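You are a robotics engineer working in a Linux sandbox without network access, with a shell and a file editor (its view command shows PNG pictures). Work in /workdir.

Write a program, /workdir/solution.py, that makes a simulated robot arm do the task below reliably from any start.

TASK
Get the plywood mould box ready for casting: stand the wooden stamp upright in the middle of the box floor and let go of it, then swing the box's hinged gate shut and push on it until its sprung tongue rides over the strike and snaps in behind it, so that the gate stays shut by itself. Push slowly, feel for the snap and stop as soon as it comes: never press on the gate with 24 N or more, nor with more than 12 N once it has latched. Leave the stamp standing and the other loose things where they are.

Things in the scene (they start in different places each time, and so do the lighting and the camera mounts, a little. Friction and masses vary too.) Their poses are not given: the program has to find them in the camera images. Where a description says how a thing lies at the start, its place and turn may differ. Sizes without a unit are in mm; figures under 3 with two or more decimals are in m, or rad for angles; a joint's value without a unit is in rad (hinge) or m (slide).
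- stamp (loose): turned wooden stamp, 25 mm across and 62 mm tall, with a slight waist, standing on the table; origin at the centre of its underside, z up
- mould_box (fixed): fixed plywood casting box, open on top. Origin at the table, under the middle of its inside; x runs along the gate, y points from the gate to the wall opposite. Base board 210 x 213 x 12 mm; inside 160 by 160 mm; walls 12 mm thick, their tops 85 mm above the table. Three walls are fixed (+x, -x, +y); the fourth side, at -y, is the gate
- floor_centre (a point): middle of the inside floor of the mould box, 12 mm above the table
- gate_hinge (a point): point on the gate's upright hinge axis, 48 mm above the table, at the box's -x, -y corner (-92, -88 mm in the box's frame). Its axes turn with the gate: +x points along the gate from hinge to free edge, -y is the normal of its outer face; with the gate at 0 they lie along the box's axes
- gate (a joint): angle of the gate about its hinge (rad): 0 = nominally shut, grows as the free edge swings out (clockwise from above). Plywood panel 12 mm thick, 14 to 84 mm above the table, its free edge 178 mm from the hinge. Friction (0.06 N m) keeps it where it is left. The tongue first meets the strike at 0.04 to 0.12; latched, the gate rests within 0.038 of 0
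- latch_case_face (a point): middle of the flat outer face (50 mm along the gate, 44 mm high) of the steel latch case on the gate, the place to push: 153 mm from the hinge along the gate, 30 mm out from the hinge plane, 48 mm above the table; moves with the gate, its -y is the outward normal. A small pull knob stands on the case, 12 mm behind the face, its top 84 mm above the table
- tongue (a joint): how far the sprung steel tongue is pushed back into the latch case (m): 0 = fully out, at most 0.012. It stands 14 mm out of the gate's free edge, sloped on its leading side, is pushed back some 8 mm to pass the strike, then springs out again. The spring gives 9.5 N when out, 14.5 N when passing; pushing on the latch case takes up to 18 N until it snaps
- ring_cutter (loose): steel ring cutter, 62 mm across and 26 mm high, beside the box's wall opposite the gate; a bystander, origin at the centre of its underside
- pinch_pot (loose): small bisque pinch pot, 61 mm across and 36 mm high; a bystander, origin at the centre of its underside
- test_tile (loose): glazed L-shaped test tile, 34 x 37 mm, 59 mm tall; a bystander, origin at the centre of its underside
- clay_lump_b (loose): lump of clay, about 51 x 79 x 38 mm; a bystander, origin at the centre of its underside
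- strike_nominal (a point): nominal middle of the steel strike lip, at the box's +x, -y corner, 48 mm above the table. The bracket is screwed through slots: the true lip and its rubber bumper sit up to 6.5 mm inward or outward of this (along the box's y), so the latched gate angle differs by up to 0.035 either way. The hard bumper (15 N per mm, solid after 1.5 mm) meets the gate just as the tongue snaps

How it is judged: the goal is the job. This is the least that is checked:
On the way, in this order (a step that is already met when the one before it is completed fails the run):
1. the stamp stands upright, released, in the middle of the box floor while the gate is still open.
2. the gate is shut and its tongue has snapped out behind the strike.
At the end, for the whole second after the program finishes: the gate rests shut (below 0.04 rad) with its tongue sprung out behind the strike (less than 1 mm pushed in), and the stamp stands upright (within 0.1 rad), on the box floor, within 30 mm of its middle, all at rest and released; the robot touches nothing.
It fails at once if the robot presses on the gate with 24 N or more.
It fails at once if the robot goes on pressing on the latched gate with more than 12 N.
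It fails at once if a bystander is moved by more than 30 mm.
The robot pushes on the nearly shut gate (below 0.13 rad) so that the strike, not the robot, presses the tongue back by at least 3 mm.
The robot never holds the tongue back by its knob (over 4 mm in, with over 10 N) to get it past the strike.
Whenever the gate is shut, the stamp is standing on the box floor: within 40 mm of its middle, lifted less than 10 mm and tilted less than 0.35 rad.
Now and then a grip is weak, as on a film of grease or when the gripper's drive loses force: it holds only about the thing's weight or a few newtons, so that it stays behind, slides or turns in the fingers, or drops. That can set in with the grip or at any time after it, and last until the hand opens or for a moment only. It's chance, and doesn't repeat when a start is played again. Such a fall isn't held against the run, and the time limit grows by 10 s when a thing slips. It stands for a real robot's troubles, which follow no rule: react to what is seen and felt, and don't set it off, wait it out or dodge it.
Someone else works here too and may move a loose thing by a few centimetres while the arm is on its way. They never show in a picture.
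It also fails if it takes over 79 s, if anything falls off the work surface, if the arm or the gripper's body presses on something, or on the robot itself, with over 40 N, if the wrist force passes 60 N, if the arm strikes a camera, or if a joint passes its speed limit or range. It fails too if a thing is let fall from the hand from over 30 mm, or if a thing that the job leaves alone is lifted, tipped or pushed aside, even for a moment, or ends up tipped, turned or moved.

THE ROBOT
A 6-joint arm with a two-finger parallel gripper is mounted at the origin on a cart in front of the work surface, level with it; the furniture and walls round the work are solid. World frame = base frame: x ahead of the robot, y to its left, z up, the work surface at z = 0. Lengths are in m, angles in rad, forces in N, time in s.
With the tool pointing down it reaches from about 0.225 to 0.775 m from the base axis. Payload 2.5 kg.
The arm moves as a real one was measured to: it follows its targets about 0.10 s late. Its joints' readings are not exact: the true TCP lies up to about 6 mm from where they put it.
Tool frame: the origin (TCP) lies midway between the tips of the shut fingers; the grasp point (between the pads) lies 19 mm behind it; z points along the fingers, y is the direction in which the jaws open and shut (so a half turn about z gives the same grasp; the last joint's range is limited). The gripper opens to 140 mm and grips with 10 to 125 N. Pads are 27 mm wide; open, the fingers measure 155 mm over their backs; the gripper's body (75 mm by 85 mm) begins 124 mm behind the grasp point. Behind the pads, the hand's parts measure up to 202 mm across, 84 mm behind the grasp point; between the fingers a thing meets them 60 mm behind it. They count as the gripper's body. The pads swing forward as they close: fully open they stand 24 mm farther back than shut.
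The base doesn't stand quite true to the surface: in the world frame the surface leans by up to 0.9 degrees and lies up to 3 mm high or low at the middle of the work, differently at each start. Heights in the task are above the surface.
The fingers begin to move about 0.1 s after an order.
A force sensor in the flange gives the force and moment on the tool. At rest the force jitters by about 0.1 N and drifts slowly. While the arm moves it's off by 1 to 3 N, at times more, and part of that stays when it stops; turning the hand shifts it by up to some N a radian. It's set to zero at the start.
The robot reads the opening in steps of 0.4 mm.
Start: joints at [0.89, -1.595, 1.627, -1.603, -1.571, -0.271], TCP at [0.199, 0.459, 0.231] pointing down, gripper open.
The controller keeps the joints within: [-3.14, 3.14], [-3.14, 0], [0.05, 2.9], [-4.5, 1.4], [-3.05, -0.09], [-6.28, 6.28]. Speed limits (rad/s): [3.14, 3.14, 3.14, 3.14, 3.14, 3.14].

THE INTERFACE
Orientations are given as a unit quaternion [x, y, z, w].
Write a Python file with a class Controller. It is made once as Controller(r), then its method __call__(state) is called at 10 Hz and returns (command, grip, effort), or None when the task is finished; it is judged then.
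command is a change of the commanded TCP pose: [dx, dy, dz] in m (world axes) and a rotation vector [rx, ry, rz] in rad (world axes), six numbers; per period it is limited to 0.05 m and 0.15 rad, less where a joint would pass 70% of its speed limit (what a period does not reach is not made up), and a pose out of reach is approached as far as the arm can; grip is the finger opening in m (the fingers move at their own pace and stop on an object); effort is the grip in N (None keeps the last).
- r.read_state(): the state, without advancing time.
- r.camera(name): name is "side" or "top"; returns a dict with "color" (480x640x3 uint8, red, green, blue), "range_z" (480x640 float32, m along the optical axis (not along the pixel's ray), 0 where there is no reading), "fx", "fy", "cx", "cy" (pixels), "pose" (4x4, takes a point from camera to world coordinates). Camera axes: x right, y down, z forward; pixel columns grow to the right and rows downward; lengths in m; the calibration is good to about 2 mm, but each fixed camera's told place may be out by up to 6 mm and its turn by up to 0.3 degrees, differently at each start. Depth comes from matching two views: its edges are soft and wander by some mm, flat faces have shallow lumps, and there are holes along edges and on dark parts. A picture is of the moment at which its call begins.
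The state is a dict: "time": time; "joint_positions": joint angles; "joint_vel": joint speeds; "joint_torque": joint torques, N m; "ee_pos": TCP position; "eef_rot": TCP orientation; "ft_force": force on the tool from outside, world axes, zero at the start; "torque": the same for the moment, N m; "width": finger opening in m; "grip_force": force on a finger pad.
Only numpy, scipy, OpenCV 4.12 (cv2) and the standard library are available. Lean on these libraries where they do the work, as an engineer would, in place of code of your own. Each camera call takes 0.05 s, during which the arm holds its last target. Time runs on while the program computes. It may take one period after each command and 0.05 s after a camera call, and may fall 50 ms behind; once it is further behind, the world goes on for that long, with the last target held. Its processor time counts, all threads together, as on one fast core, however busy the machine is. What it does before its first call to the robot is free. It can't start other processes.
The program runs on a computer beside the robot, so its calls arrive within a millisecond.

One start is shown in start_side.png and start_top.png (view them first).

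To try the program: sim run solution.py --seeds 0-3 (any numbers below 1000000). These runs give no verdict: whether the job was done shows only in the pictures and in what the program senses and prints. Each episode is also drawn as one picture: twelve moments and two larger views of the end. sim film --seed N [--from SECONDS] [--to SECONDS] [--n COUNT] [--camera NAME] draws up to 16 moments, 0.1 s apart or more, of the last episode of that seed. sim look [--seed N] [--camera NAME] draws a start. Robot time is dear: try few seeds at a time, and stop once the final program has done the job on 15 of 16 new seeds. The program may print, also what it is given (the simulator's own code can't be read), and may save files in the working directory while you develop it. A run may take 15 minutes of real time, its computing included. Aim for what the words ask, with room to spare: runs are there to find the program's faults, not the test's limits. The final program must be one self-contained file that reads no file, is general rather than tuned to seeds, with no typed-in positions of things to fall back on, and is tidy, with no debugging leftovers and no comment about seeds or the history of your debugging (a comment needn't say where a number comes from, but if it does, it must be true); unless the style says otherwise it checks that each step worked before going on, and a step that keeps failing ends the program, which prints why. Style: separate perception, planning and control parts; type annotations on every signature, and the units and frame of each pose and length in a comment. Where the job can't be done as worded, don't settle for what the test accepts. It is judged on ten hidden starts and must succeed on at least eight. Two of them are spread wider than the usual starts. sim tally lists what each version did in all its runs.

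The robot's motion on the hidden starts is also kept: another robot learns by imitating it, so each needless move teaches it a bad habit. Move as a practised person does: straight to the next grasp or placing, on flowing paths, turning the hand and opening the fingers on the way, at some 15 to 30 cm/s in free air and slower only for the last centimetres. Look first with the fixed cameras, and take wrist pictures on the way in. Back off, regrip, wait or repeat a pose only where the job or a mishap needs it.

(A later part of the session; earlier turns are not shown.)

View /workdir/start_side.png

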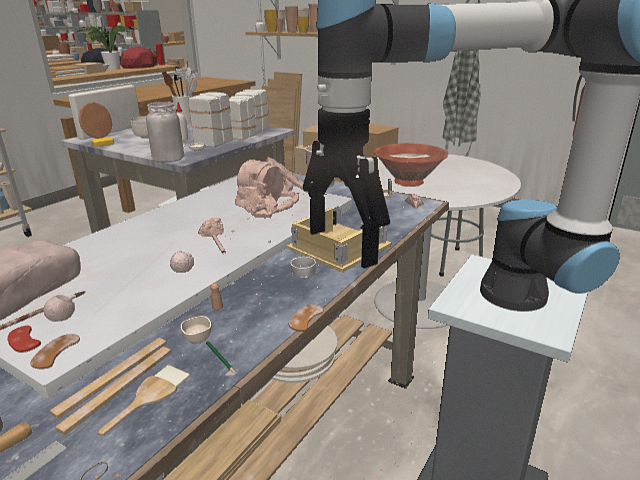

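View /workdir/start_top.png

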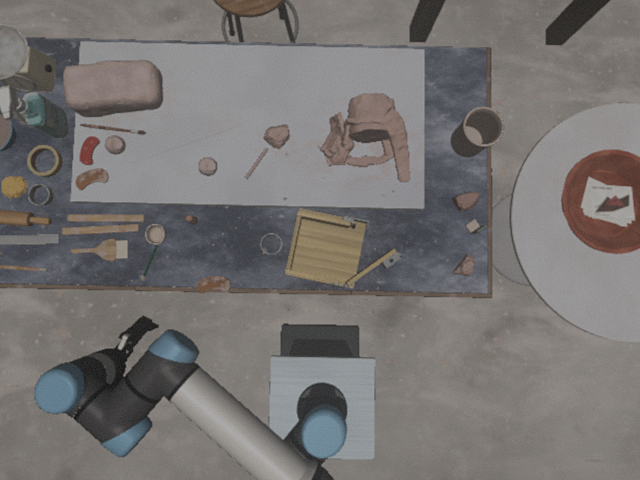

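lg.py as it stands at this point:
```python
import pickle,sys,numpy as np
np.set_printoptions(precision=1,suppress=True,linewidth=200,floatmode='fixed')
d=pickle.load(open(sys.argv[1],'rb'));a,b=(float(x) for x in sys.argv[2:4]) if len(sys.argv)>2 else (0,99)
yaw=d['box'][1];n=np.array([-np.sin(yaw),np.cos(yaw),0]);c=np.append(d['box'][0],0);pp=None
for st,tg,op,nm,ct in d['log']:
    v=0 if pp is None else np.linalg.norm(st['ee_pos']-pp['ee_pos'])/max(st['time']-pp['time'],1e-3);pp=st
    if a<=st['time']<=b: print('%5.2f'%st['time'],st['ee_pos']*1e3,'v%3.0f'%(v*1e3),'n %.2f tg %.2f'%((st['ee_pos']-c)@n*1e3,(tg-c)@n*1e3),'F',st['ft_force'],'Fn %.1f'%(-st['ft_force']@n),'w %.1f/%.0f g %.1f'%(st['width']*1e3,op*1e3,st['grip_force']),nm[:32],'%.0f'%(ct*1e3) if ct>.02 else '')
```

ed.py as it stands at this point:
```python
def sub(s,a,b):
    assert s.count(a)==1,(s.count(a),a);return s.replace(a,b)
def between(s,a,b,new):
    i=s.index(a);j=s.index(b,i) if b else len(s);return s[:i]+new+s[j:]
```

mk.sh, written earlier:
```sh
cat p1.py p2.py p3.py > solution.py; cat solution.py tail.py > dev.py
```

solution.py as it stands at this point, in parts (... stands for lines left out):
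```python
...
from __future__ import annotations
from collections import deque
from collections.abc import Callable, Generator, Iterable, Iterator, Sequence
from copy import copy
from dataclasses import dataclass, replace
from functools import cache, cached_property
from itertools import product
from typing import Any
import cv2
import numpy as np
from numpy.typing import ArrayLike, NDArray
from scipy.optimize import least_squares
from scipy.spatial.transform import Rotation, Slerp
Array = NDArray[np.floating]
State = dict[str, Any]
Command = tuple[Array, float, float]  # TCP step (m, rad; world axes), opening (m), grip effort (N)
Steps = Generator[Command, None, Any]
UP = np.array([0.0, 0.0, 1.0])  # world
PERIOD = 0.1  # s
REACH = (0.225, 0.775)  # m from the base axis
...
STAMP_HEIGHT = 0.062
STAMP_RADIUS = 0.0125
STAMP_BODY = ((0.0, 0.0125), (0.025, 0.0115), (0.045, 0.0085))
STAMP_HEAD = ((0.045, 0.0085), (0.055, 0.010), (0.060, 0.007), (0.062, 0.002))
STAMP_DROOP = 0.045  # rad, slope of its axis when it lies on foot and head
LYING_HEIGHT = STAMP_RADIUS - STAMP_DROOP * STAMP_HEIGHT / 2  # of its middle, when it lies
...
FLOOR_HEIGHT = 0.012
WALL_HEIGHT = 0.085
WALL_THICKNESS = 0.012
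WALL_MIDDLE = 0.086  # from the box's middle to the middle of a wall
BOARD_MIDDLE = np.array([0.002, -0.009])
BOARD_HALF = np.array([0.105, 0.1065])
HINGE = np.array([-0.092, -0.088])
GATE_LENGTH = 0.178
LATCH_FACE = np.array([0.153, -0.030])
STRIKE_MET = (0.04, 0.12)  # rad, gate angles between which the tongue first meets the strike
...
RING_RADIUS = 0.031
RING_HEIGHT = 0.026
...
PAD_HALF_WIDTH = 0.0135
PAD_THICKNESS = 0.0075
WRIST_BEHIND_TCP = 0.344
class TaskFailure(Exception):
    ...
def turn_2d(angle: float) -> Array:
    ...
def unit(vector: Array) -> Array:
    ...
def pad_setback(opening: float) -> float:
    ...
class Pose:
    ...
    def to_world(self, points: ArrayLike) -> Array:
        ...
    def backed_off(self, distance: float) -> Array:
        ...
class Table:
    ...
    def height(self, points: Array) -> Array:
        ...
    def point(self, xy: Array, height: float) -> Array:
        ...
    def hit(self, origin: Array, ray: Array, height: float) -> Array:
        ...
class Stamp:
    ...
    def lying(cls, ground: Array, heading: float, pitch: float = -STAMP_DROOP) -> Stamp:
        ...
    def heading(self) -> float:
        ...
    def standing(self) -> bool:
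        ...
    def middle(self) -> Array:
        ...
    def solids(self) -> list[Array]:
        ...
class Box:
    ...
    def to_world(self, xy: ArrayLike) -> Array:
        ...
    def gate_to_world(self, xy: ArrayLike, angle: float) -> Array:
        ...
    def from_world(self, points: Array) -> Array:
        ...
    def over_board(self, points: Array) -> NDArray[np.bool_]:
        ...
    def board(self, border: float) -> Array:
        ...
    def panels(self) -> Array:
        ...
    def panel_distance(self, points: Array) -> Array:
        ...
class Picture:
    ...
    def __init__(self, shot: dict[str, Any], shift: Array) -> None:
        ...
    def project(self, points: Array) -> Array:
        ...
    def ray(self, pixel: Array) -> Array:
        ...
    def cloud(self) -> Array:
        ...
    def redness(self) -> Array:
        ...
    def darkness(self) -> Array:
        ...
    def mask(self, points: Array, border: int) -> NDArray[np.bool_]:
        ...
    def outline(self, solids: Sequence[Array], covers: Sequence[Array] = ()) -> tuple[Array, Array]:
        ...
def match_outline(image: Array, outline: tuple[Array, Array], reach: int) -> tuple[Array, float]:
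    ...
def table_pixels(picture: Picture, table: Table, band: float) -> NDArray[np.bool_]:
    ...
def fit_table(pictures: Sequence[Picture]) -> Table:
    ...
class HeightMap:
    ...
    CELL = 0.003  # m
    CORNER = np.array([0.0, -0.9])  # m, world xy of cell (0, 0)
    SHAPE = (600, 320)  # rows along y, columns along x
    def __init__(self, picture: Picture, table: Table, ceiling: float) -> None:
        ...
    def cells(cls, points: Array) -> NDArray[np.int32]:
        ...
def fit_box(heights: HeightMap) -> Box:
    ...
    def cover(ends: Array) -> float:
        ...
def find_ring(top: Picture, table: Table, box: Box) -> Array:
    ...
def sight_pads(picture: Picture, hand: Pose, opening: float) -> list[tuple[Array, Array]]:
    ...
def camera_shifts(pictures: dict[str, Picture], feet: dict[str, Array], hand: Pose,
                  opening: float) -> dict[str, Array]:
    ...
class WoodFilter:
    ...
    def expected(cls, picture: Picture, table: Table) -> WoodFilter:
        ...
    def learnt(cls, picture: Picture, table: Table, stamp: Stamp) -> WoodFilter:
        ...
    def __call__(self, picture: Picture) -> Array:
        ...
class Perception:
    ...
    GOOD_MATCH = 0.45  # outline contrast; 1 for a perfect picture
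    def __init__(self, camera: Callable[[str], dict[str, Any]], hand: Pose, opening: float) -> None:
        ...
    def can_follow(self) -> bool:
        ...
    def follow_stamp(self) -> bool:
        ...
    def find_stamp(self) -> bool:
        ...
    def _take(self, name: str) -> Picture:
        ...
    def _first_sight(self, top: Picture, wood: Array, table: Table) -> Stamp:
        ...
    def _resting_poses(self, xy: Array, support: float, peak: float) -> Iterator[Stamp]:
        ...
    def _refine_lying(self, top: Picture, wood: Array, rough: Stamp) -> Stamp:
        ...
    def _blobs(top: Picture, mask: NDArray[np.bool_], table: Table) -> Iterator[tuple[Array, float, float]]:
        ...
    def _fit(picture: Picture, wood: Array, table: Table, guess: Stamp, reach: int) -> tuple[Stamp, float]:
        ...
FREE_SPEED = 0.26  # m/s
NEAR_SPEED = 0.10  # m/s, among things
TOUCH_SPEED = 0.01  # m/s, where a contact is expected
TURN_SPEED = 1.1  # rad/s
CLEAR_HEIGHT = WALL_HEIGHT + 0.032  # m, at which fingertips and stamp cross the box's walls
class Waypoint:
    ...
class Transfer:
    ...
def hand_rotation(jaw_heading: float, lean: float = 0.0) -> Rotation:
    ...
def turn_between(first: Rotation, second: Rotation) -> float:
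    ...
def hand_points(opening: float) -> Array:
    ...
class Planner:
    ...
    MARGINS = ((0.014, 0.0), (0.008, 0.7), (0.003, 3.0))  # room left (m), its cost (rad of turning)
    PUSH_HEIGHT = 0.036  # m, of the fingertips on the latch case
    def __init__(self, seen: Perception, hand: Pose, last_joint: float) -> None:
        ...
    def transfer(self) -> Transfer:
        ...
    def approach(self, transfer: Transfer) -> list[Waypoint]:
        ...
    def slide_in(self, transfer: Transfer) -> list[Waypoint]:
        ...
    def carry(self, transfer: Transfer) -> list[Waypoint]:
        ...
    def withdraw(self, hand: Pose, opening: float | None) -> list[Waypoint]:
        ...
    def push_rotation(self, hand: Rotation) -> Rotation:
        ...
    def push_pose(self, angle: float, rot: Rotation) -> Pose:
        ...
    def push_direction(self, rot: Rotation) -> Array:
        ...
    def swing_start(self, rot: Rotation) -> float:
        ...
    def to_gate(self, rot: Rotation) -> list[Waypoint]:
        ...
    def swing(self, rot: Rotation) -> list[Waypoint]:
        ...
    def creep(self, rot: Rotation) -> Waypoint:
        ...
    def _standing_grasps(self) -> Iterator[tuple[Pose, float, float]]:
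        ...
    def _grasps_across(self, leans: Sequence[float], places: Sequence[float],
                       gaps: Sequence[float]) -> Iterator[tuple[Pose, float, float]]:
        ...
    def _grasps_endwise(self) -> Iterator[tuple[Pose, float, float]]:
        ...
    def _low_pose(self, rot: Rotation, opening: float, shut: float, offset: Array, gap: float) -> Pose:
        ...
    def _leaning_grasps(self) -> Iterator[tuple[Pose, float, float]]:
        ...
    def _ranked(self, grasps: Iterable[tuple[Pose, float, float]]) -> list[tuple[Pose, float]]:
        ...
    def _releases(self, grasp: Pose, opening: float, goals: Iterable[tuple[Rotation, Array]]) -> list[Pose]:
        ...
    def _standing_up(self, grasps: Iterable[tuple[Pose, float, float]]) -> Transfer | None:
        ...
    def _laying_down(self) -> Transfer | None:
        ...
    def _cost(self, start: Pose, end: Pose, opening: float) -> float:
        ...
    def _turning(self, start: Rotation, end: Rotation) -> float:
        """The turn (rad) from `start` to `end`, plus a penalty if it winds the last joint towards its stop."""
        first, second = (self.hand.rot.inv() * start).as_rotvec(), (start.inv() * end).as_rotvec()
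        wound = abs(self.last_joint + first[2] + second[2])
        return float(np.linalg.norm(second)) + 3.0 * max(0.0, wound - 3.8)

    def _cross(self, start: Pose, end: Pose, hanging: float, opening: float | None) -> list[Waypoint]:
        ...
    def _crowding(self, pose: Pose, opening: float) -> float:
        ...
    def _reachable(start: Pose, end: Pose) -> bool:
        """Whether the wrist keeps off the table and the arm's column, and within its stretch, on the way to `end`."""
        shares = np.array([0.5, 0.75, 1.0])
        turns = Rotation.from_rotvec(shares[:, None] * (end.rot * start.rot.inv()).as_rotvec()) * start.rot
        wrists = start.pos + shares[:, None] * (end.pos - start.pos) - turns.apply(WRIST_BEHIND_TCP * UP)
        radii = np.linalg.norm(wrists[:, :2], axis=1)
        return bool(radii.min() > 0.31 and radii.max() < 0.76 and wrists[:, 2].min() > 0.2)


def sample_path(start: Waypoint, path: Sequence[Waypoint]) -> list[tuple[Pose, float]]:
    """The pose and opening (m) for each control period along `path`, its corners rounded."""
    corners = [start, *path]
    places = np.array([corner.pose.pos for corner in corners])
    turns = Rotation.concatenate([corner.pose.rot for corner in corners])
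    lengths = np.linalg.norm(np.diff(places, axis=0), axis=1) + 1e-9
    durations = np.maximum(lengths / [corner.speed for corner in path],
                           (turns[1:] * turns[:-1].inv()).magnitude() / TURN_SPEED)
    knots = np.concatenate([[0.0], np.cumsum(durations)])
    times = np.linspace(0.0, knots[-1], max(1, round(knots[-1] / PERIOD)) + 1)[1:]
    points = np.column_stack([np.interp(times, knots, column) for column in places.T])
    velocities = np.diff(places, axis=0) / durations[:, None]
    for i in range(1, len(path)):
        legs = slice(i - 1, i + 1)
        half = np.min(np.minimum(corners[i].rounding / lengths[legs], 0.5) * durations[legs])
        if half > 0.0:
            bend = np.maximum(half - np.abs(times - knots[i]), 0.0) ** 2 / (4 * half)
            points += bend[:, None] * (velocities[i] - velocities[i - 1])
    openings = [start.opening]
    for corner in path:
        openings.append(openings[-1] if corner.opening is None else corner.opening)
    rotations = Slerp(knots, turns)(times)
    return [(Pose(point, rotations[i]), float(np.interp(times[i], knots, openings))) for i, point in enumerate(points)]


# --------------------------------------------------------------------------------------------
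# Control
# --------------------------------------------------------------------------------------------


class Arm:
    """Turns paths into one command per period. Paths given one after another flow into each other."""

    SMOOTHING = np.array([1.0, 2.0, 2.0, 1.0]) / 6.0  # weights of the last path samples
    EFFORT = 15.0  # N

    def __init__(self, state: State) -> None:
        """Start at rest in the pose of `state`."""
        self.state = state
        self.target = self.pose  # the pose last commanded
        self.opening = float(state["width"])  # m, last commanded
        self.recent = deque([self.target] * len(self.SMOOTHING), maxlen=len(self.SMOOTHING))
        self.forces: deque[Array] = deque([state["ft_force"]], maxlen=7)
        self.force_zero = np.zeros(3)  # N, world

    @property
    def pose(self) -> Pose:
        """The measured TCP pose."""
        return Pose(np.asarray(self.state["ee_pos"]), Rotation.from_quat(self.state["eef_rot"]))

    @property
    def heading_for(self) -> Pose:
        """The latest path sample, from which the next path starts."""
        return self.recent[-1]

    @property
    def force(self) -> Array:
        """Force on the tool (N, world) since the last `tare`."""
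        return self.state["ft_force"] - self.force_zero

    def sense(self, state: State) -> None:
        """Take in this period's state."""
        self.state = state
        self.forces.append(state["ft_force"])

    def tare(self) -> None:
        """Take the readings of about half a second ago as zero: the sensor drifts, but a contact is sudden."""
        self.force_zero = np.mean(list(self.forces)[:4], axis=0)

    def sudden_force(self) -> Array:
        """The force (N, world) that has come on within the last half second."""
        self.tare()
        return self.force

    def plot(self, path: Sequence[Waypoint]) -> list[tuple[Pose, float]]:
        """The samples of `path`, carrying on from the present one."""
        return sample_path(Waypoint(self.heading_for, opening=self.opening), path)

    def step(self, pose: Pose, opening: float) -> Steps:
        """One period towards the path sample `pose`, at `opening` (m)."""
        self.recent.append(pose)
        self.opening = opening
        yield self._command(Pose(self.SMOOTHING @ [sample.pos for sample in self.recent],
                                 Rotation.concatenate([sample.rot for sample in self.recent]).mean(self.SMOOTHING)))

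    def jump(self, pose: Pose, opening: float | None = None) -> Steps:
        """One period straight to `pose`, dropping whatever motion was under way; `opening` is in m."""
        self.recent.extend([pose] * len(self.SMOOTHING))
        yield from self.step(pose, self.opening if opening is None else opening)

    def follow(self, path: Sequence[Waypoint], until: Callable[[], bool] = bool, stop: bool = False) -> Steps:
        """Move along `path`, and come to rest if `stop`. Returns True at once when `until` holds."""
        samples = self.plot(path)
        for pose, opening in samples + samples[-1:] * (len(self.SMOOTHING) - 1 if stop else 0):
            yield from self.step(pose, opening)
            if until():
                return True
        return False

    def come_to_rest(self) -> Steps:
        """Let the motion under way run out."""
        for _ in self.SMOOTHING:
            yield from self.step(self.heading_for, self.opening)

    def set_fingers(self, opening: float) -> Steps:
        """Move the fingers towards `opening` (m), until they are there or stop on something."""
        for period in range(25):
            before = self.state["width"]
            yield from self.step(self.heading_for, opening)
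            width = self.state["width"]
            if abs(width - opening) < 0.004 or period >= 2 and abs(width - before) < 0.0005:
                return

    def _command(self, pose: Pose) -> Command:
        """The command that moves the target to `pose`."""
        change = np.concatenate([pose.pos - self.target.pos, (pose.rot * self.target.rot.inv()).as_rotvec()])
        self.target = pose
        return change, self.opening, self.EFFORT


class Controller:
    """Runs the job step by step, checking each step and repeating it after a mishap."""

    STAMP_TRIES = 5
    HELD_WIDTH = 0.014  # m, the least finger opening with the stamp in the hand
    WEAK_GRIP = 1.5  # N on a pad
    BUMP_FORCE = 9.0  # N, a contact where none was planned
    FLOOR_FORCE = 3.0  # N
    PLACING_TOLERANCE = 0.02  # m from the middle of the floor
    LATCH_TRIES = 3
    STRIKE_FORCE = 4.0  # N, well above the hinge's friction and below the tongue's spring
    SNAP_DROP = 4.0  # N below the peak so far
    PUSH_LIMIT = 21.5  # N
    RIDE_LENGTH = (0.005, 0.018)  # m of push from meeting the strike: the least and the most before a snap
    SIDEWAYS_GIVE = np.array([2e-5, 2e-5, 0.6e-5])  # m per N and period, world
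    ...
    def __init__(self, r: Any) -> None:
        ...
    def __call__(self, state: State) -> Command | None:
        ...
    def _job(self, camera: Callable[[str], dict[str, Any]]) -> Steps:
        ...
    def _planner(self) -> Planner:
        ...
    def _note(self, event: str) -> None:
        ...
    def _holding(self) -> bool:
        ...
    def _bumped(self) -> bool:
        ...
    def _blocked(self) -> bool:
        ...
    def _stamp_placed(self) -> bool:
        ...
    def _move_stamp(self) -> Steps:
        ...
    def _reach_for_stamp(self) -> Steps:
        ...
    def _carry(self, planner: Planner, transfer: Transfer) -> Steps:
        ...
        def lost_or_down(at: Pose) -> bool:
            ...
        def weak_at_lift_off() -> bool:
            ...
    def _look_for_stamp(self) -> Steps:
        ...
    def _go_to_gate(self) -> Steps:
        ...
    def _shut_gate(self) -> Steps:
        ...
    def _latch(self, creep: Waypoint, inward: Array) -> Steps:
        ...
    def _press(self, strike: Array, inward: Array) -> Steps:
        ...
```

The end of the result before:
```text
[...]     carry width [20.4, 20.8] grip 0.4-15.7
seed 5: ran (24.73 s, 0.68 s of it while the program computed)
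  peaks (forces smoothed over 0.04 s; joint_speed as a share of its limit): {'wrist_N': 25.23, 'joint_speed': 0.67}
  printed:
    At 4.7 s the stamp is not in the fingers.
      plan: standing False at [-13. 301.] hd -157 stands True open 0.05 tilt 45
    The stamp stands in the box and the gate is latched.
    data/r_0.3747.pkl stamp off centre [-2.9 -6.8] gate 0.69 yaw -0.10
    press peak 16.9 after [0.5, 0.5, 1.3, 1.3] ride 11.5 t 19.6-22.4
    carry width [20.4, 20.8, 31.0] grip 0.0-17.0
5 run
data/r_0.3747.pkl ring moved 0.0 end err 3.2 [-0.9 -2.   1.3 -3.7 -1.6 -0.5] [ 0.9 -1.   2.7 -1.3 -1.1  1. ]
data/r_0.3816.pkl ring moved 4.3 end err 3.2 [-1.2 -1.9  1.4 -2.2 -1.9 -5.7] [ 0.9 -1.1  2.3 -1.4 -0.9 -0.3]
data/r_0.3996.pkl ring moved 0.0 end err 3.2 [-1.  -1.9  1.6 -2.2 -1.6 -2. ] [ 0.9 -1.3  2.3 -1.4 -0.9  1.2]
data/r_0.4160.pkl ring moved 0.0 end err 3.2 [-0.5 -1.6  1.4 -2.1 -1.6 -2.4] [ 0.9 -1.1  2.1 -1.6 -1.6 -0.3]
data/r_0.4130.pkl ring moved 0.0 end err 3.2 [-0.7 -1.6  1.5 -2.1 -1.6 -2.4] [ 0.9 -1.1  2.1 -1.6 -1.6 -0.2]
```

```bash
cd /workdir; python3 lg.py data/r_0.4160.pkl 2.8 4.4 | cut -c1-160; python3 - <<'E'
import pickle,numpy as np
from solution import *
for f,a,b in(('0.3816',8,30),('0.3747',6,18)):
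    d=pickle.load(open('data/r_%s.pkl'%f,'rb'))
    for l in d['log'][::8]:
        st=l[0];z=Rotation.from_quat(st['eef_rot']).apply(UP);w=st['ee_pos']-.344*z
        if a<st['time']<b:print('%.1f'%st['time'],st['joint_positions'].round(2),z.round(2),'rw %.2f'%np.hypot(*w[:2]),l[3][:30])
    print()
E
sim film --seed 5 --from 7 --to 17 --n 8
```

```text
 2.88 [501.3 423.1  26.8] v 15 n 330.33 tg 330.36 F [0.0 0.6 0.4] Fn -0.6 w 60.1/0 g 0.0 _move_stamp/_carry/set_fingers/s 
 2.98 [501.4 423.1  26.6] v  2 n 330.33 tg 330.36 F [0.0 0.5 0.4] Fn -0.5 w 37.8/0 g 0.0 _move_stamp/_carry/set_fingers/s 
 3.08 [501.4 423.2  26.7] v  2 n 330.41 tg 330.36 F [-0.3  0.5  1.7] Fn -0.6 w 20.4/0 g 16.2 _move_stamp/_carry/set_fingers/s 
 3.18 [501.4 423.2  26.7] v  0 n 330.41 tg 330.36 F [-0.4  0.7  1.9] Fn -0.7 w 20.4/0 g 16.2 _move_stamp/_carry/follow/step 
 3.28 [501.3 423.1  27.3] v  6 n 330.37 tg 330.36 F [ 0.3  0.7 -0.4] Fn -0.6 w 20.8/0 g 7.7 _move_stamp/_carry/follow/step 
 3.38 [501.2 423.0  31.3] v 39 n 330.29 tg 329.99 F [ 0.2 -0.2 -1.3] Fn 0.2 w 20.8/0 g 4.1 _move_stamp/_carry/follow/step 
 3.48 [501.2 422.9  40.8] v 96 n 330.20 tg 326.97 F [ 0.9  0.6 -1.7] Fn -0.4 w 20.4/0 g 2.8 _move_stamp/_carry/follow/step 
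 3.58 [501.4 422.0  55.5] v146 n 329.27 tg 321.64 F [1.0 0.3 5.6] Fn -0.1 w 10.6/60 g 6.0 _move_stamp/follow/step 
 3.68 [501.0 418.6  71.7] v166 n 326.05 tg 316.67 F [ 0.1  0.9 -1.7] Fn -0.8 w 0.0/60 g 0.0 _look_for_stamp/come_to_rest/ste 
 3.78 [500.5 413.5  87.5] v166 n 321.16 tg 314.37 F [0.8 1.2 0.1] Fn -0.9 w 22.3/60 g 0.0 _look_for_stamp/come_to_rest/ste 
 3.88 [500.2 408.9 100.9] v141 n 316.84 tg 314.37 F [0.3 0.1 0.2] Fn -0.0 w 47.2/60 g 0.0 _look_for_stamp/come_to_rest/ste 
 3.98 [500.0 406.8 109.6] v 90 n 314.78 tg 314.37 F [-0.1  0.5  0.1] Fn -0.5 w 60.1/60 g 0.0 _look_for_stamp/come_to_rest/ste 
 4.08 [499.9 406.4 113.2] v 36 n 314.43 tg 316.83 F [ 0.4  0.7 -0.2] Fn -0.6 w 60.1/60 g 0.0 _move_stamp/_reach_for_stamp/ste 59
 4.23 [499.9 407.0 113.3] v  4 n 315.04 tg 321.77 F [ 0.5 -0.2 -0.4] Fn 0.3 w 60.1/60 g 0.0 _move_stamp/_reach_for_stamp/ste 
 4.33 [500.7 410.1 110.7] v 41 n 317.80 tg 326.71 F [ 0.0 -0.3  1.2] Fn 0.3 w 60.1/60 g 0.0 _move_stamp/_reach_for_stamp/fol 30
8.6 [ 0.22 -1.43  1.78 -1.82 -1.89 -1.28] [-0.01 -0.32 -0.95] rw 0.54 _move_stamp/_reach_for_stamp/f
9.4 [ 0.17 -1.37  1.91 -2.04 -1.91 -1.35] [-0.01 -0.34 -0.94] rw 0.54 _move_stamp/_reach_for_stamp/f
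10.2 [ 0.16 -1.35  1.94 -2.09 -1.91 -1.36] [-0.01 -0.34 -0.94] rw 0.54 _move_stamp/_reach_for_stamp/f
11.0 [ 0.16 -1.34  1.95 -2.1  -1.91 -1.36] [-0.01 -0.34 -0.94] rw 0.54 _move_stamp/_carry/set_fingers
11.8 [ 0.14 -1.44  1.86 -1.93 -1.9  -1.38] [-0.01 -0.33 -0.94] rw 0.53 _move_stamp/_carry/follow/step
12.6 [-0.41 -1.62  2.07 -2.01 -1.5  -1.77] [ 0.01  0.07 -1.  ] rw 0.45 _move_stamp/_carry/follow/step
13.4 [-0.41 -1.54  2.16 -2.19 -1.5  -1.77] [ 0.01  0.07 -1.  ] rw 0.45 _move_stamp/_carry/follow/step
14.2 [-0.41 -1.53  2.17 -2.2  -1.5  -1.77] [ 0.02  0.07 -1.  ] rw 0.45 _move_stamp/follow/step
15.0 [-0.42 -1.66  2.01 -1.91 -1.5  -1.78] [ 0.02  0.07 -1.  ] rw 0.45 _look_for_stamp/come_to_rest/s
15.9 [-0.21 -1.82  2.06 -1.82 -1.52 -1.53] [ 0.01  0.05 -1.  ] rw 0.40 _look_for_stamp/step
17.4 [-0.11 -1.9   2.09 -1.77 -1.47 -1.41] [ 0.02  0.1  -0.99] rw 0.37 _move_stamp/_reach_for_stamp/s
18.2 [-0.84 -1.56  2.   -1.59 -1.05 -2.29] [ 0.14  0.59 -0.8 ] rw 0.47 _move_stamp/_reach_for_stamp/s
19.0 [-0.78 -1.45  2.11 -1.82 -0.99 -2.25] [ 0.14  0.63 -0.77] rw 0.47 _move_stamp/_reach_for_stamp/f
19.8 [-0.76 -1.43  2.14 -1.88 -0.98 -2.23] [ 0.14  0.63 -0.77] rw 0.47 _move_stamp/_reach_for_stamp/f
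20.6 [-0.75 -1.42  2.15 -1.91 -0.98 -2.22] [ 0.14  0.63 -0.77] rw 0.47 _move_stamp/_carry/set_fingers
21.4 [-0.75 -1.5   2.09 -1.76 -0.98 -2.22] [ 0.14  0.63 -0.77] rw 0.47 _move_stamp/_carry/follow/step
22.2 [-0.79 -1.62  2.04 -1.61 -0.95 -2.8 ] [ 0.2   0.62 -0.75] rw 0.45 _move_stamp/_carry/follow/step
23.0 [-0.87 -1.63  2.08 -1.57 -0.88 -3.77] [ 0.26  0.67 -0.7 ] rw 0.44 _move_stamp/_carry/follow/step
23.8 [-0.91 -1.56  2.04 -1.46 -0.86 -4.76] [ 0.25  0.73 -0.63] rw 0.46 _move_stamp/_carry/follow/step
24.6 [-0.9  -1.46  1.99 -1.42 -0.9  -5.6 ] [ 0.18  0.77 -0.61] rw 0.48 _move_stamp/_carry/follow/step
25.4 [-0.9  -1.33  2.08 -1.64 -0.9  -5.63] [ 0.18  0.77 -0.61] rw 0.48 _move_stamp/_carry/jump/step
26.2 [-0.95 -1.37  2.   -1.49 -0.93 -5.67] [ 0.18  0.77 -0.61] rw 0.50 _go_to_gate/follow/step
27.0 [-1.14 -1.64  2.18 -1.6  -0.86 -5.02] [ 0.44  0.6  -0.67] rw 0.42 _go_to_gate/follow/step
27.8 [-1.17 -1.89  2.33 -1.95 -0.97 -3.97] [ 0.5   0.27 -0.82] rw 0.35 _go_to_gate/follow/step
28.6 [-0.95 -1.82  2.2  -2.09 -1.35 -2.88] [ 0.26  0.02 -0.97] rw 0.38 _go_to_gate/follow/step
29.4 [-0.85 -1.58  2.06 -2.05 -1.57 -2.26] [ 0. -0. -1.] rw 0.47 _shut_gate/follow/step

6.2 [ 0.28 -1.63  1.83 -1.77 -1.57 -0.45] [ 0.  0. -1.] rw 0.48 _look_for_stamp/step
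7.3 [ 0.62 -1.66  1.77 -1.68 -1.57 -0.36] [ 0.  0. -1.] rw 0.47 _move_stamp/_reach_for_stamp/s
8.5 [ 0.33 -1.97  2.4  -2.48 -1.52 -0.24] [ 0.42  0.2  -0.89] rw 0.31 _move_stamp/_reach_for_stamp/s
9.3 [ 0.15 -1.46  2.69 -3.58 -1.47 -0.1 ] [ 0.68  0.21 -0.71] rw 0.28 _move_stamp/_reach_for_stamp/f
10.1 [ 0.16 -1.3   2.64 -3.69 -1.48 -0.09] [ 0.68  0.21 -0.71] rw 0.31 _move_stamp/_reach_for_stamp/f
10.9 [ 0.17 -1.26  2.63 -3.71 -1.48 -0.09] [ 0.68  0.21 -0.71] rw 0.31 _move_stamp/_reach_for_stamp/f
11.7 [ 0.17 -1.28  2.62 -3.69 -1.48 -0.09] [ 0.68  0.21 -0.71] rw 0.31 _move_stamp/_carry/follow/step
12.5 [-0.06 -1.78  2.45 -2.76 -1.33  0.09] [ 0.5   0.21 -0.84] rw 0.33 _move_stamp/_carry/follow/step
13.3 [-0.48 -1.71  2.06 -1.85 -1.13  0.28] [ 0.14  0.41 -0.9 ] rw 0.43 _move_stamp/_carry/follow/step
14.1 [-0.79 -1.35  1.75 -1.33 -1.07  0.5 ] [-0.02  0.71 -0.7 ] rw 0.55 _move_stamp/_carry/follow/step
14.9 [-0.82 -1.21  1.83 -1.49 -1.07  0.53] [-0.03  0.74 -0.67] rw 0.56 _move_stamp/_carry/follow/step
15.7 [-0.83 -1.2   1.83 -1.5  -1.07  0.52] [-0.03  0.74 -0.67] rw 0.56 _move_stamp/follow/step
16.5 [-0.88 -1.39  1.72 -1.54 -1.29  0.64] [-0.01  0.44 -0.9 ] rw 0.56 _go_to_gate/follow/step
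17.3 [-0.87 -1.44  1.96 -2.09 -1.57  0.76] [-0.  0. -1.] rw 0.51 _shut_gate/follow/step

picture: /workdir/pics/part_1_5.png
```

```bash
cd /workdir; python3 - <<'E'
from ed import *
s=open('p2.py').read()
s=sub(s,"        return float(np.linalg.norm(second)) + 3.0 * max(0.0, wound - 3.8)","        return float(np.linalg.norm(second)) + 3.0 * max(0.0, wound - 3.8) if wound < 5.5 else np.inf")
s=between(s,"        wrists = start.pos","\n\ndef sample_path",'''        fingers = turns.apply(UP)
        wrists = start.pos + shares[:, None] * (end.pos - start.pos) - WRIST_BEHIND_TCP * fingers
        radii = np.linalg.norm(wrists[:, :2], axis=1)
        least = 0.28 + 0.11 * np.linalg.norm(fingers[:, :2], axis=1)  # m; a leaning hand folds the arm more
        return bool((radii > least).all() and radii.max() < 0.76 and wrists[:, 2].min() > 0.2)
''')
open('p2.py','w').write(s)
s=open('p3.py').read()
s=sub(s,"WEAK_GRIP = 1.5","WEAK_GRIP = 4.5")
open('p3.py','w').write(s)
E
sh mk.sh; awk 'length>120{print FILENAME":"NR": "length}' solution.py; wc -l solution.py; sed -n 1,480p solution.py
```

```bash
cd /workdir; sed -n '481,790p' solution.py
```

```bash
cd /workdir; sed -n '791,$p' solution.py
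```

```text
solution.py:783: 121
1236 solution.py
"""Stand the stamp in the mould box, swing the gate shut and latch it by feel.

Units are m, rad, N and s throughout; image positions are in pixels (column, row).
Frames:
  world  the robot's base frame; both cameras are shifted to agree with the arm's own readings
  box    origin on the table under the middle of the box, x along the shut gate, y away from it
  gate   origin on the hinge axis, x towards the free edge, -y the outward normal
  tool   origin at the TCP, z along the fingers, y along the jaws' travel
A "height" is measured from the table's surface, not from world z = 0.
"""
from __future__ import annotations

from collections import deque
from collections.abc import Callable, Generator, Iterable, Iterator, Sequence
from copy import copy
from dataclasses import dataclass, replace
from functools import cache, cached_property
from itertools import product
from typing import Any

import cv2
import numpy as np
from numpy.typing import ArrayLike, NDArray
from scipy.optimize import least_squares
from scipy.spatial.transform import Rotation, Slerp

Array = NDArray[np.floating]
State = dict[str, Any]
Command = tuple[Array, float, float]  # TCP step (m, rad; world axes), opening (m), grip effort (N)
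Steps = Generator[Command, None, Any]

UP = np.array([0.0, 0.0, 1.0])  # world
PERIOD = 0.1  # s
REACH = (0.225, 0.775)  # m from the base axis

# The stamp (m). Its outline is given as (distance from the underside, radius).
STAMP_HEIGHT = 0.062
STAMP_RADIUS = 0.0125
STAMP_BODY = ((0.0, 0.0125), (0.025, 0.0115), (0.045, 0.0085))
STAMP_HEAD = ((0.045, 0.0085), (0.055, 0.010), (0.060, 0.007), (0.062, 0.002))
STAMP_DROOP = 0.045  # rad, slope of its axis when it lies on foot and head
LYING_HEIGHT = STAMP_RADIUS - STAMP_DROOP * STAMP_HEIGHT / 2  # of its middle, when it lies

# The box (m, box frame) and its gate (m, gate frame).
FLOOR_HEIGHT = 0.012
WALL_HEIGHT = 0.085
WALL_THICKNESS = 0.012
WALL_MIDDLE = 0.086  # from the box's middle to the middle of a wall
BOARD_MIDDLE = np.array([0.002, -0.009])
BOARD_HALF = np.array([0.105, 0.1065])
HINGE = np.array([-0.092, -0.088])
GATE_LENGTH = 0.178
LATCH_FACE = np.array([0.153, -0.030])
STRIKE_MET = (0.04, 0.12)  # rad, gate angles between which the tongue first meets the strike

# The ring cutter (m).
RING_RADIUS = 0.031
RING_HEIGHT = 0.026

# The hand (m, tool frame).
PAD_HALF_WIDTH = 0.0135
PAD_THICKNESS = 0.0075
WRIST_BEHIND_TCP = 0.344


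class TaskFailure(Exception):
    """A step cannot be done; the message says why."""


def turn_2d(angle: float) -> Array:
    """2x2 matrix of an anticlockwise turn by `angle` (rad)."""
    return np.array([[np.cos(angle), -np.sin(angle)], [np.sin(angle), np.cos(angle)]])


def unit(vector: Array) -> Array:
    """`vector` scaled to length 1."""
    return vector / np.linalg.norm(vector)


def pad_setback(opening: float) -> float:
    """How far (m) the fingertips stand behind the TCP at `opening` (m); they swing on 0.1 m links."""
    return 0.1 * (0.9988 - float(np.sqrt(1.0 - (opening / 0.2 - 0.049) ** 2)))


@dataclass(frozen=True)
class Pose:
    """A pose of the TCP."""

    pos: Array  # m, world
    rot: Rotation  # tool to world

    def to_world(self, points: ArrayLike) -> Array:
        """Tool-frame points (m) in the world frame (m)."""
        return self.rot.apply(points) + self.pos

    def backed_off(self, distance: float) -> Array:
        """World position (m) of the TCP when drawn back `distance` (m) along the fingers."""
        return self.to_world([0.0, 0.0, -distance])


# --------------------------------------------------------------------------------------------
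# Perception
# --------------------------------------------------------------------------------------------


@dataclass(frozen=True)
class Table:
    """The work surface: z = slope . (x, y) + level (m, world)."""

    slope: Array
    level: float

    def height(self, points: Array) -> Array:
        """Height (m) of world points (m)."""
        return points[..., 2] - points[..., :2] @ self.slope - self.level

    def point(self, xy: Array, height: float) -> Array:
        """The world point (m) at `height` (m) over `xy` (m, world)."""
        return np.array([xy[0], xy[1], xy[:2] @ self.slope + self.level + height])

    def hit(self, origin: Array, ray: Array, height: float) -> Array:
        """The world point (m) at which a ray from `origin` (m, world) comes down to `height` (m)."""
        return origin + ray * (height - self.height(origin)) / (ray[2] - ray[:2] @ self.slope)


@dataclass(frozen=True)
class Stamp:
    """Where the stamp is."""

    foot: Array  # m, world: centre of the underside
    axis: Array  # unit vector from foot to head, world

    @classmethod
    def lying(cls, ground: Array, heading: float, pitch: float = -STAMP_DROOP) -> Stamp:
        """The stamp lying over `ground` (m, world), its head towards `heading` (rad, world).

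        With one end propped on something, its head points upward by `pitch` (rad).
        """
        axis = np.array([np.cos(heading) * np.cos(pitch), np.sin(heading) * np.cos(pitch), np.sin(pitch)])
        height = LYING_HEIGHT + abs(np.sin(pitch + STAMP_DROOP)) * 0.45 * STAMP_HEIGHT
        return cls(ground + height * UP - axis * STAMP_HEIGHT / 2, axis)

    @property
    def heading(self) -> float:
        """Where its head points when it lies (rad, world)."""
        return float(np.arctan2(self.axis[1], self.axis[0]))

    @property
    def standing(self) -> bool:
        """Whether it is upright."""
        return bool(self.axis[2] > 0.9)

    @property
    def middle(self) -> Array:
        """The point half way up its axis (m, world)."""
        return self.foot + self.axis * STAMP_HEIGHT / 2

    def solids(self) -> list[Array]:
        """Corner points (m, world) of its two convex parts."""
        across = unit(np.cross(self.axis, [1.0, 0.0, 0.0] if self.standing else UP))
        angles = np.linspace(0.0, 2 * np.pi, 16, endpoint=False)[:, None]
        ring = np.cos(angles) * across + np.sin(angles) * np.cross(self.axis, across)
        return [np.vstack([self.foot + along * self.axis + radius * ring for along, radius in part])
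                for part in (STAMP_BODY, STAMP_HEAD)]


@dataclass(frozen=True)
class Box:
    """Where the mould box is, and how far its gate stands open."""

    centre: Array  # m, world xy
    yaw: float  # rad, of the box's x axis in the world
    gate: float  # rad

    def to_world(self, xy: ArrayLike) -> Array:
        """Box-frame xy (m) as world xy (m)."""
        return np.asarray(xy) @ turn_2d(self.yaw).T + self.centre

    def gate_to_world(self, xy: ArrayLike, angle: float) -> Array:
        """Gate-frame xy (m) as world xy (m), with the gate at `angle` (rad)."""
        return self.to_world(np.asarray(xy) @ turn_2d(-angle).T + HINGE)

    def from_world(self, points: Array) -> Array:
        """World points (m) as box-frame xy (m)."""
        return (points[..., :2] - self.centre) @ turn_2d(self.yaw)

    def over_board(self, points: Array) -> NDArray[np.bool_]:
        """Whether each of the world points (m) lies over the base board."""
        return (np.abs(self.from_world(points) - BOARD_MIDDLE) < BOARD_HALF).all(axis=-1)

    def board(self, border: float) -> Array:
        """Corners (m, world xy) of the base board, grown by `border` (m)."""
        return self.to_world(BOARD_MIDDLE + (BOARD_HALF + border) * [[-1, -1], [-1, 1], [1, 1], [1, -1]])

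    def panels(self) -> Array:
        """Ends (m, world xy) of the middle lines of the three walls and, last, of the gate."""
        w = WALL_MIDDLE
        corners = self.to_world([[-w, -0.075], [-w, w], [w, w], [w, -0.075]])
        gate = self.gate_to_world([[0.0, 0.0], [GATE_LENGTH, 0.0]], self.gate)
        return np.array([corners[0:2], corners[1:3], corners[2:4], gate])

    def panel_distance(self, points: Array) -> Array:
        """Distance (m) of each of the world xy `points` (m) from the nearest panel's middle line."""
        start, end = self.panels().transpose(1, 0, 2)
        span, offset = end - start, points[:, None] - start
        share = np.clip((offset * span).sum(-1) / (span * span).sum(-1), 0.0, 1.0)
        return np.linalg.norm(offset - share[..., None] * span, axis=-1).min(axis=1)


class Picture:
    """One colour and depth picture."""

    def __init__(self, shot: dict[str, Any], shift: Array) -> None:
        """`shift` (m, world) corrects the camera's told place."""
        self.shot = shot
        self.axes = shot["pose"][:3, :3]  # camera to world
        self.origin = shot["pose"][:3, 3] + shift  # m, world
        self.focal = np.array([shot["fx"], shot["fy"]])  # px
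        self.centre = np.array([shot["cx"], shot["cy"]])  # px

    def project(self, points: Array) -> Array:
        """Pixels of world points (m)."""
        local = (points - self.origin) @ self.axes
        return local[..., :2] / local[..., 2:] * self.focal + self.centre

    def ray(self, pixel: Array) -> Array:
        """Unit vector (world) along which `pixel` looks."""
        return unit(self.axes @ np.append((pixel - self.centre) / self.focal, 1.0))

    @cached_property
    def cloud(self) -> Array:
        """World point (m) of every pixel; NaN where there is no depth."""
        depth = cv2.medianBlur(self.shot["range_z"], 3)
        depth[depth == 0] = np.nan
        rows, cols = np.indices(depth.shape, dtype=np.float32)
        local = np.dstack([(cols - float(self.centre[0])) / float(self.focal[0]) * depth,
                           (rows - float(self.centre[1])) / float(self.focal[1]) * depth, depth])
        return cv2.transform(local, np.column_stack([self.axes, self.origin]))

    @cached_property
    def redness(self) -> Array:
        """A colour ratio, little changed by shading: high on the stamp, low on table and plywood."""
        logs = cv2.log(cv2.GaussianBlur(self.shot["color"].astype(np.float32), (3, 3), 0.7) + 6.0)
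        return cv2.transform(logs, np.array([[1.0, -1.5, 0.5]]))

    @cached_property
    def darkness(self) -> Array:
        """Negative log brightness, high on the black fingers."""
        grey = cv2.cvtColor(self.shot["color"], cv2.COLOR_RGB2GRAY).astype(np.float32)
        return -cv2.log(np.minimum(grey, 110.0) + 20.0)

    def mask(self, points: Array, border: int) -> NDArray[np.bool_]:
        """The pixels covered by the hull of world points (m), grown (or shrunk) by `border` (px)."""
        hull = cv2.convexHull(np.rint(self.project(points)).astype(np.int32))
        mask = cv2.fillConvexPoly(np.zeros(self.shot["range_z"].shape, np.uint8), hull, 1)
        return cv2.polylines(mask, [hull], True, int(border > 0), 2 * abs(border) - 1) > 0

    def outline(self, solids: Sequence[Array], covers: Sequence[Array] = ()) -> tuple[Array, Array]:
        """Points (px) and outward normals along the outline of convex solids, except behind covers.

        Solids and covers are given by their corner points (m, world).
        """
        hulls = [cv2.convexHull(self.project(s).astype(np.float32))[:, 0] for s in (*solids, *covers)]
        points, normals = [], []
        for hull in hulls[:len(solids)]:
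            edges = np.roll(hull, -1, axis=0) - hull
            lengths = np.linalg.norm(edges, axis=1)
            ends = np.cumsum(lengths)
            for along in np.arange(0.5, ends[-1], 1.0):
                i = np.searchsorted(ends, along)
                tangent = edges[i] / lengths[i]
                point = hull[i] + edges[i] - tangent * (ends[i] - along)
                normal = np.array([tangent[1], -tangent[0]])
                outside = tuple(map(float, point + 0.5 * normal))
                if all(cv2.pointPolygonTest(other, outside, False) < 0 for other in hulls):
                    points.append(point)
                    normals.append(normal)
        return np.reshape(points, (-1, 2)), np.reshape(normals, (-1, 2))


def match_outline(image: Array, outline: tuple[Array, Array], reach: int) -> tuple[Array, float]:
    """The shift (px, up to `reach`) with most contrast from inside to outside, and that contrast."""
    points, normals = outline
    best, contrast = np.zeros(2), 0.0
    if len(points) == 0:
        return best, contrast
    for span, step, gaps in ((reach, 1.0, (1.5,)), (1.0, 0.2, (0.7, 1.6))):
        offsets = np.arange(-span, span + step / 2, step)
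        shifts = best + np.stack(np.meshgrid(offsets, offsets), axis=-1).reshape(-1, 2)
        scores = np.zeros(len(shifts))
        for gap, sign in product(gaps, (1.0, -1.0)):
            where = shifts[:, None].astype(np.float32) + (points - sign * gap * normals).astype(np.float32)
            samples = cv2.remap(image, where, None, cv2.INTER_LINEAR, borderMode=cv2.BORDER_REPLICATE)
            scores += sign * samples.mean(axis=1) / len(gaps)
        best, contrast = shifts[scores.argmax()], float(scores.max())
    return best, contrast


def table_pixels(picture: Picture, table: Table, band: float) -> NDArray[np.bool_]:
    """Mask of the pixels within reach and within `band` (m) of the table, clear of soft edges."""
    cloud = picture.cloud
    near = (np.abs(table.height(cloud)) < band) & (np.hypot(cloud[..., 0], cloud[..., 1]) < REACH[1])
    return cv2.erode(near.astype(np.uint8), np.ones((5, 5), np.uint8)) > 0


def fit_table(pictures: Sequence[Picture]) -> Table:
    """The plane of the work surface, each picture counting the same."""
    table = Table(np.zeros(2), 0.0)
    for band in (0.02, 0.012, 0.008):
        clouds = [picture.cloud[table_pixels(picture, table, band)] for picture in pictures]
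        if min(map(len, clouds)) < 500:
            raise TaskFailure("the work surface is not in view")
        points = np.vstack([c[np.linspace(0, len(c) - 1, 1500).astype(int)] for c in clouds])
        design = np.column_stack([points[:, :2], np.ones(len(points))])
        plane = least_squares(lambda p: design @ p - points[:, 2], np.zeros(3), lambda p: design.copy(),
                              loss="cauchy", f_scale=0.002).x
        table = Table(plane[:2], float(plane[2]))
    return table


class HeightMap:
    """Heights (m) of whatever stands on the table, on a grid over the arm's reach."""

    CELL = 0.003  # m
    CORNER = np.array([0.0, -0.9])  # m, world xy of cell (0, 0)
    SHAPE = (600, 320)  # rows along y, columns along x

    def __init__(self, picture: Picture, table: Table, ceiling: float) -> None:
        """Map a picture from above; all that is higher than `ceiling` (m) is the arm and is left out."""
        heights = table.height(picture.cloud).astype(np.float32)
        arm = cv2.dilate((heights > ceiling).astype(np.uint8), np.ones((11, 11), np.uint8)) > 0
        usable = (heights > -0.02) & ~arm
        cols, rows = self.cells(picture.cloud[usable]).T
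        grid = np.zeros(self.SHAPE, np.float32)
        np.maximum.at(grid, (rows, cols), heights[usable])
        self.grid = cv2.morphologyEx(grid, cv2.MORPH_CLOSE, np.ones((3, 3), np.uint8))

    @classmethod
    def cells(cls, points: Array) -> NDArray[np.int32]:
        """(column, row) of world points (m)."""
        cells = np.rint((points[..., :2] - cls.CORNER) / cls.CELL).astype(np.int32)
        return np.clip(cells, 0, np.array(cls.SHAPE[::-1], np.int32) - 1)


def fit_box(heights: HeightMap) -> Box:
    """Find the three walls and the gate among the things of about their height."""
    tall = ((heights.grid > 0.055) & (heights.grid < 0.1)).astype(np.float32)
    coarse = cv2.resize(tall, None, fx=0.5, fy=0.5, interpolation=cv2.INTER_AREA)
    cell, half = 2 * heights.CELL, 24  # m, cells
    best, box = 0.0, None
    for yaw in np.radians(np.arange(-180, 180, 6)):
        walls = np.rint(Box(np.zeros(2), yaw, 0.0).panels()[:3] / cell).astype(np.int32) + half
        template = cv2.polylines(np.zeros((2 * half + 1,) * 2, np.float32), list(walls), False, 1.0, 2)
        template = template - cv2.GaussianBlur(template, (0, 0), 3.0)
        _, score, _, corner = cv2.minMaxLoc(cv2.matchTemplate(coarse, template, cv2.TM_CCORR))
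        if score > best:
            best, box = score, Box(heights.CORNER + (np.add(corner, half) + 0.25) * cell, yaw, 0.0)
    if box is None:
        raise TaskFailure("the mould box is not in view")

    def cover(ends: Array) -> float:
        """Share of the line between two world xy points (m) that is tall."""
        cols, rows = heights.cells(np.linspace(*ends, 40)).T
        return float(cv2.blur(tall, (3, 3))[rows, cols].mean())

    box = max((replace(box, gate=angle) for angle in np.arange(0.0, 2.2, 0.03)),
              key=lambda b: cover(b.panels()[3]))
    points = np.argwhere(tall > 0)[:, ::-1] * heights.CELL + heights.CORNER
    for hardware in (box.gate_to_world([LATCH_FACE[0], 0.0], box.gate), box.to_world([WALL_MIDDLE, -0.08])):
        points = points[np.linalg.norm(points - hardware, axis=1) > 0.035]
    points = points[box.panel_distance(points) < 0.02]
    params = least_squares(lambda p: Box(p[:2], *p[2:]).panel_distance(points), [*box.centre, box.yaw, box.gate],
                           loss="soft_l1", f_scale=0.006, x_scale=[1, 1, 8, 8]).x
    box = Box(params[:2], *params[2:])
    if min(cover(ends) for ends in box.panels()) < 0.4:
        raise TaskFailure("no box with three walls and a gate was found")
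    return box


def find_ring(top: Picture, table: Table, box: Box) -> Array:
    """World xy (m) of the ring cutter, a bright circle behind the box that is too thin to show in depth."""
    corners = np.array([table.point(xy, RING_HEIGHT) for xy in box.to_world(list(product((-0.1, 0.1), (0.13, 0.23))))])
    radius = top.focal[0] * RING_RADIUS / (top.origin[2] - corners[0, 2])  # px
    off_circle = np.hypot(*np.mgrid[-15:16, -15:16]) - radius
    kernel = (1.0 - off_circle ** 2) * np.exp(-off_circle ** 2 / 2.0)
    grey = cv2.cvtColor(top.shot["color"], cv2.COLOR_RGB2GRAY)
    ridge = cv2.filter2D(grey, cv2.CV_32F, kernel - kernel.mean())
    pixel = cv2.minMaxLoc(ridge, top.mask(corners, 1).astype(np.uint8))[3]
    return table.hit(top.origin, top.ray(np.array(pixel)), RING_HEIGHT)[:2]


def sight_pads(picture: Picture, hand: Pose, opening: float) -> list[tuple[Array, Array]]:
    """For each finger pad in view: where the arm puts its tip (m, world), and the ray it is seen on."""
    tip, inner = -pad_setback(opening), opening / 2  # m, tool
    sightings = []
    for side in (1.0, -1.0):
        section = ((inner, tip), (inner + 0.0035, tip), (inner, tip - 0.05), (inner + PAD_THICKNESS, tip - 0.05))
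        pad = hand.to_world([[x, side * y, z] for x in (-0.014, 0.014) for y, z in section])
        linkage = hand.to_world(list(product((-0.02, 0.02), (side * (inner - 0.005), side * (inner + 0.03)),
                                             (tip - 0.048, tip - 0.12))))
        point = hand.to_world([0.0, side * inner, tip])
        pixel = picture.project(point)
        col, row = np.rint(pixel).astype(int)
        window = picture.shot["range_z"][max(row - 6, 0):row + 7, max(col - 6, 0):col + 7]
        hidden = (window > 0) & (window < (point - picture.origin) @ picture.axes[:, 2] - 0.1)
        if window.size == 0 or hidden.mean() > 0.5:
            continue
        shift, contrast = match_outline(picture.darkness, picture.outline([pad], [linkage]), 12)
        if contrast > 0.3:
            sightings.append((point, picture.ray(pixel + shift)))
    return sightings


def camera_shifts(pictures: dict[str, Picture], feet: dict[str, Array], hand: Pose,
                  opening: float) -> dict[str, Array]:
    """Shifts (m, world) that make both cameras agree with the arm on the pads, and on the stamp's foot."""
    pad_error, foot_error, mount_error = 0.001, 0.002, 0.008  # m
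    pick = dict(zip(pictures, np.split(np.eye(6), 2)))
    rows = [np.eye(6) / mount_error, (pick["top"] - pick["side"]) / foot_error]
    values = [np.zeros(6), (feet["side"] - feet["top"]) / foot_error]
    for name, picture in pictures.items():
        for point, ray in sight_pads(picture, hand, opening):
            across = (np.eye(3) - np.outer(ray, ray)) / pad_error
            rows.append(across @ pick[name])
            values.append(across @ (point - picture.origin))
    shifts = np.linalg.lstsq(np.vstack(rows), np.concatenate(values), rcond=None)[0]
    return {name: pick[name] @ shifts for name in pictures}


@dataclass(frozen=True)
class WoodFilter:
    """Marks the pixels whose redness has risen from the background's towards the stamp's."""

    wood: float  # redness of the stamp
    background: Array | float  # redness without it, per pixel or overall

    @classmethod
    def expected(cls, picture: Picture, table: Table) -> WoodFilter:
        """For a first look: the stamp is redder than the table by about a known amount."""
        bare = float(np.median(picture.redness[table_pixels(picture, table, 0.008)]))
        return cls(bare + 0.12, bare)

    @classmethod
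    def learnt(cls, picture: Picture, table: Table, stamp: Stamp) -> WoodFilter:
        """From a picture with `stamp` in it: all else is background, but for what the arm hides."""
        points = np.vstack(stamp.solids())
        arm = (table.height(picture.cloud) > 0.15).astype(np.uint8)
        hidden = picture.mask(points, 3) | (cv2.dilate(arm, np.ones((7, 7), np.uint8)) > 0)
        background = np.where(hidden, cls.expected(picture, table).background + 0.02, picture.redness)
        return cls(float(np.median(picture.redness[picture.mask(points, -1)])), background)

    def __call__(self, picture: Picture) -> Array:
        """Per pixel, 0 for background up to 1 for the stamp's wood."""
        rise = (picture.redness - self.background) / np.maximum(0.85 * (self.wood - self.background), 0.05)
        return np.clip(rise, 0.0, 1.0).astype(np.float32)


class Perception:
    """What the two fixed cameras tell of the table, the box and the stamp."""

    GOOD_MATCH = 0.45  # outline contrast; 1 for a perfect picture

    def __init__(self, camera: Callable[[str], dict[str, Any]], hand: Pose, opening: float) -> None:
        """Survey the scene, with the hand at rest, at `opening` (m) and clear of the table."""
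        self.camera = camera
        told = {name: Picture(camera(name), np.zeros(3)) for name in ("top", "side")}
        tables = {name: fit_table([picture]) for name, picture in told.items()}
        wood = {name: WoodFilter.expected(picture, tables[name])(picture) for name, picture in told.items()}

        feet = {"top": self._first_sight(told["top"], wood["top"], tables["top"]).foot}
        guess = Stamp(tables["side"].point(feet["top"], 0.0), UP)
        stamp, contrast = self._fit(told["side"], wood["side"], tables["side"], guess, 14)
        self.seen_from_side = contrast > self.GOOD_MATCH
        feet["side"] = (stamp if self.seen_from_side else guess).foot

        self.shifts = camera_shifts(told, feet, hand, opening)
        pictures = {name: Picture(told[name].shot, self.shifts[name]) for name in told}
        self.table = fit_table(list(pictures.values()))
        foot = np.mean([feet[name] + self.shifts[name] for name in told], axis=0)
        self.stamp = Stamp(self.table.point(foot, 0.0), UP)
```

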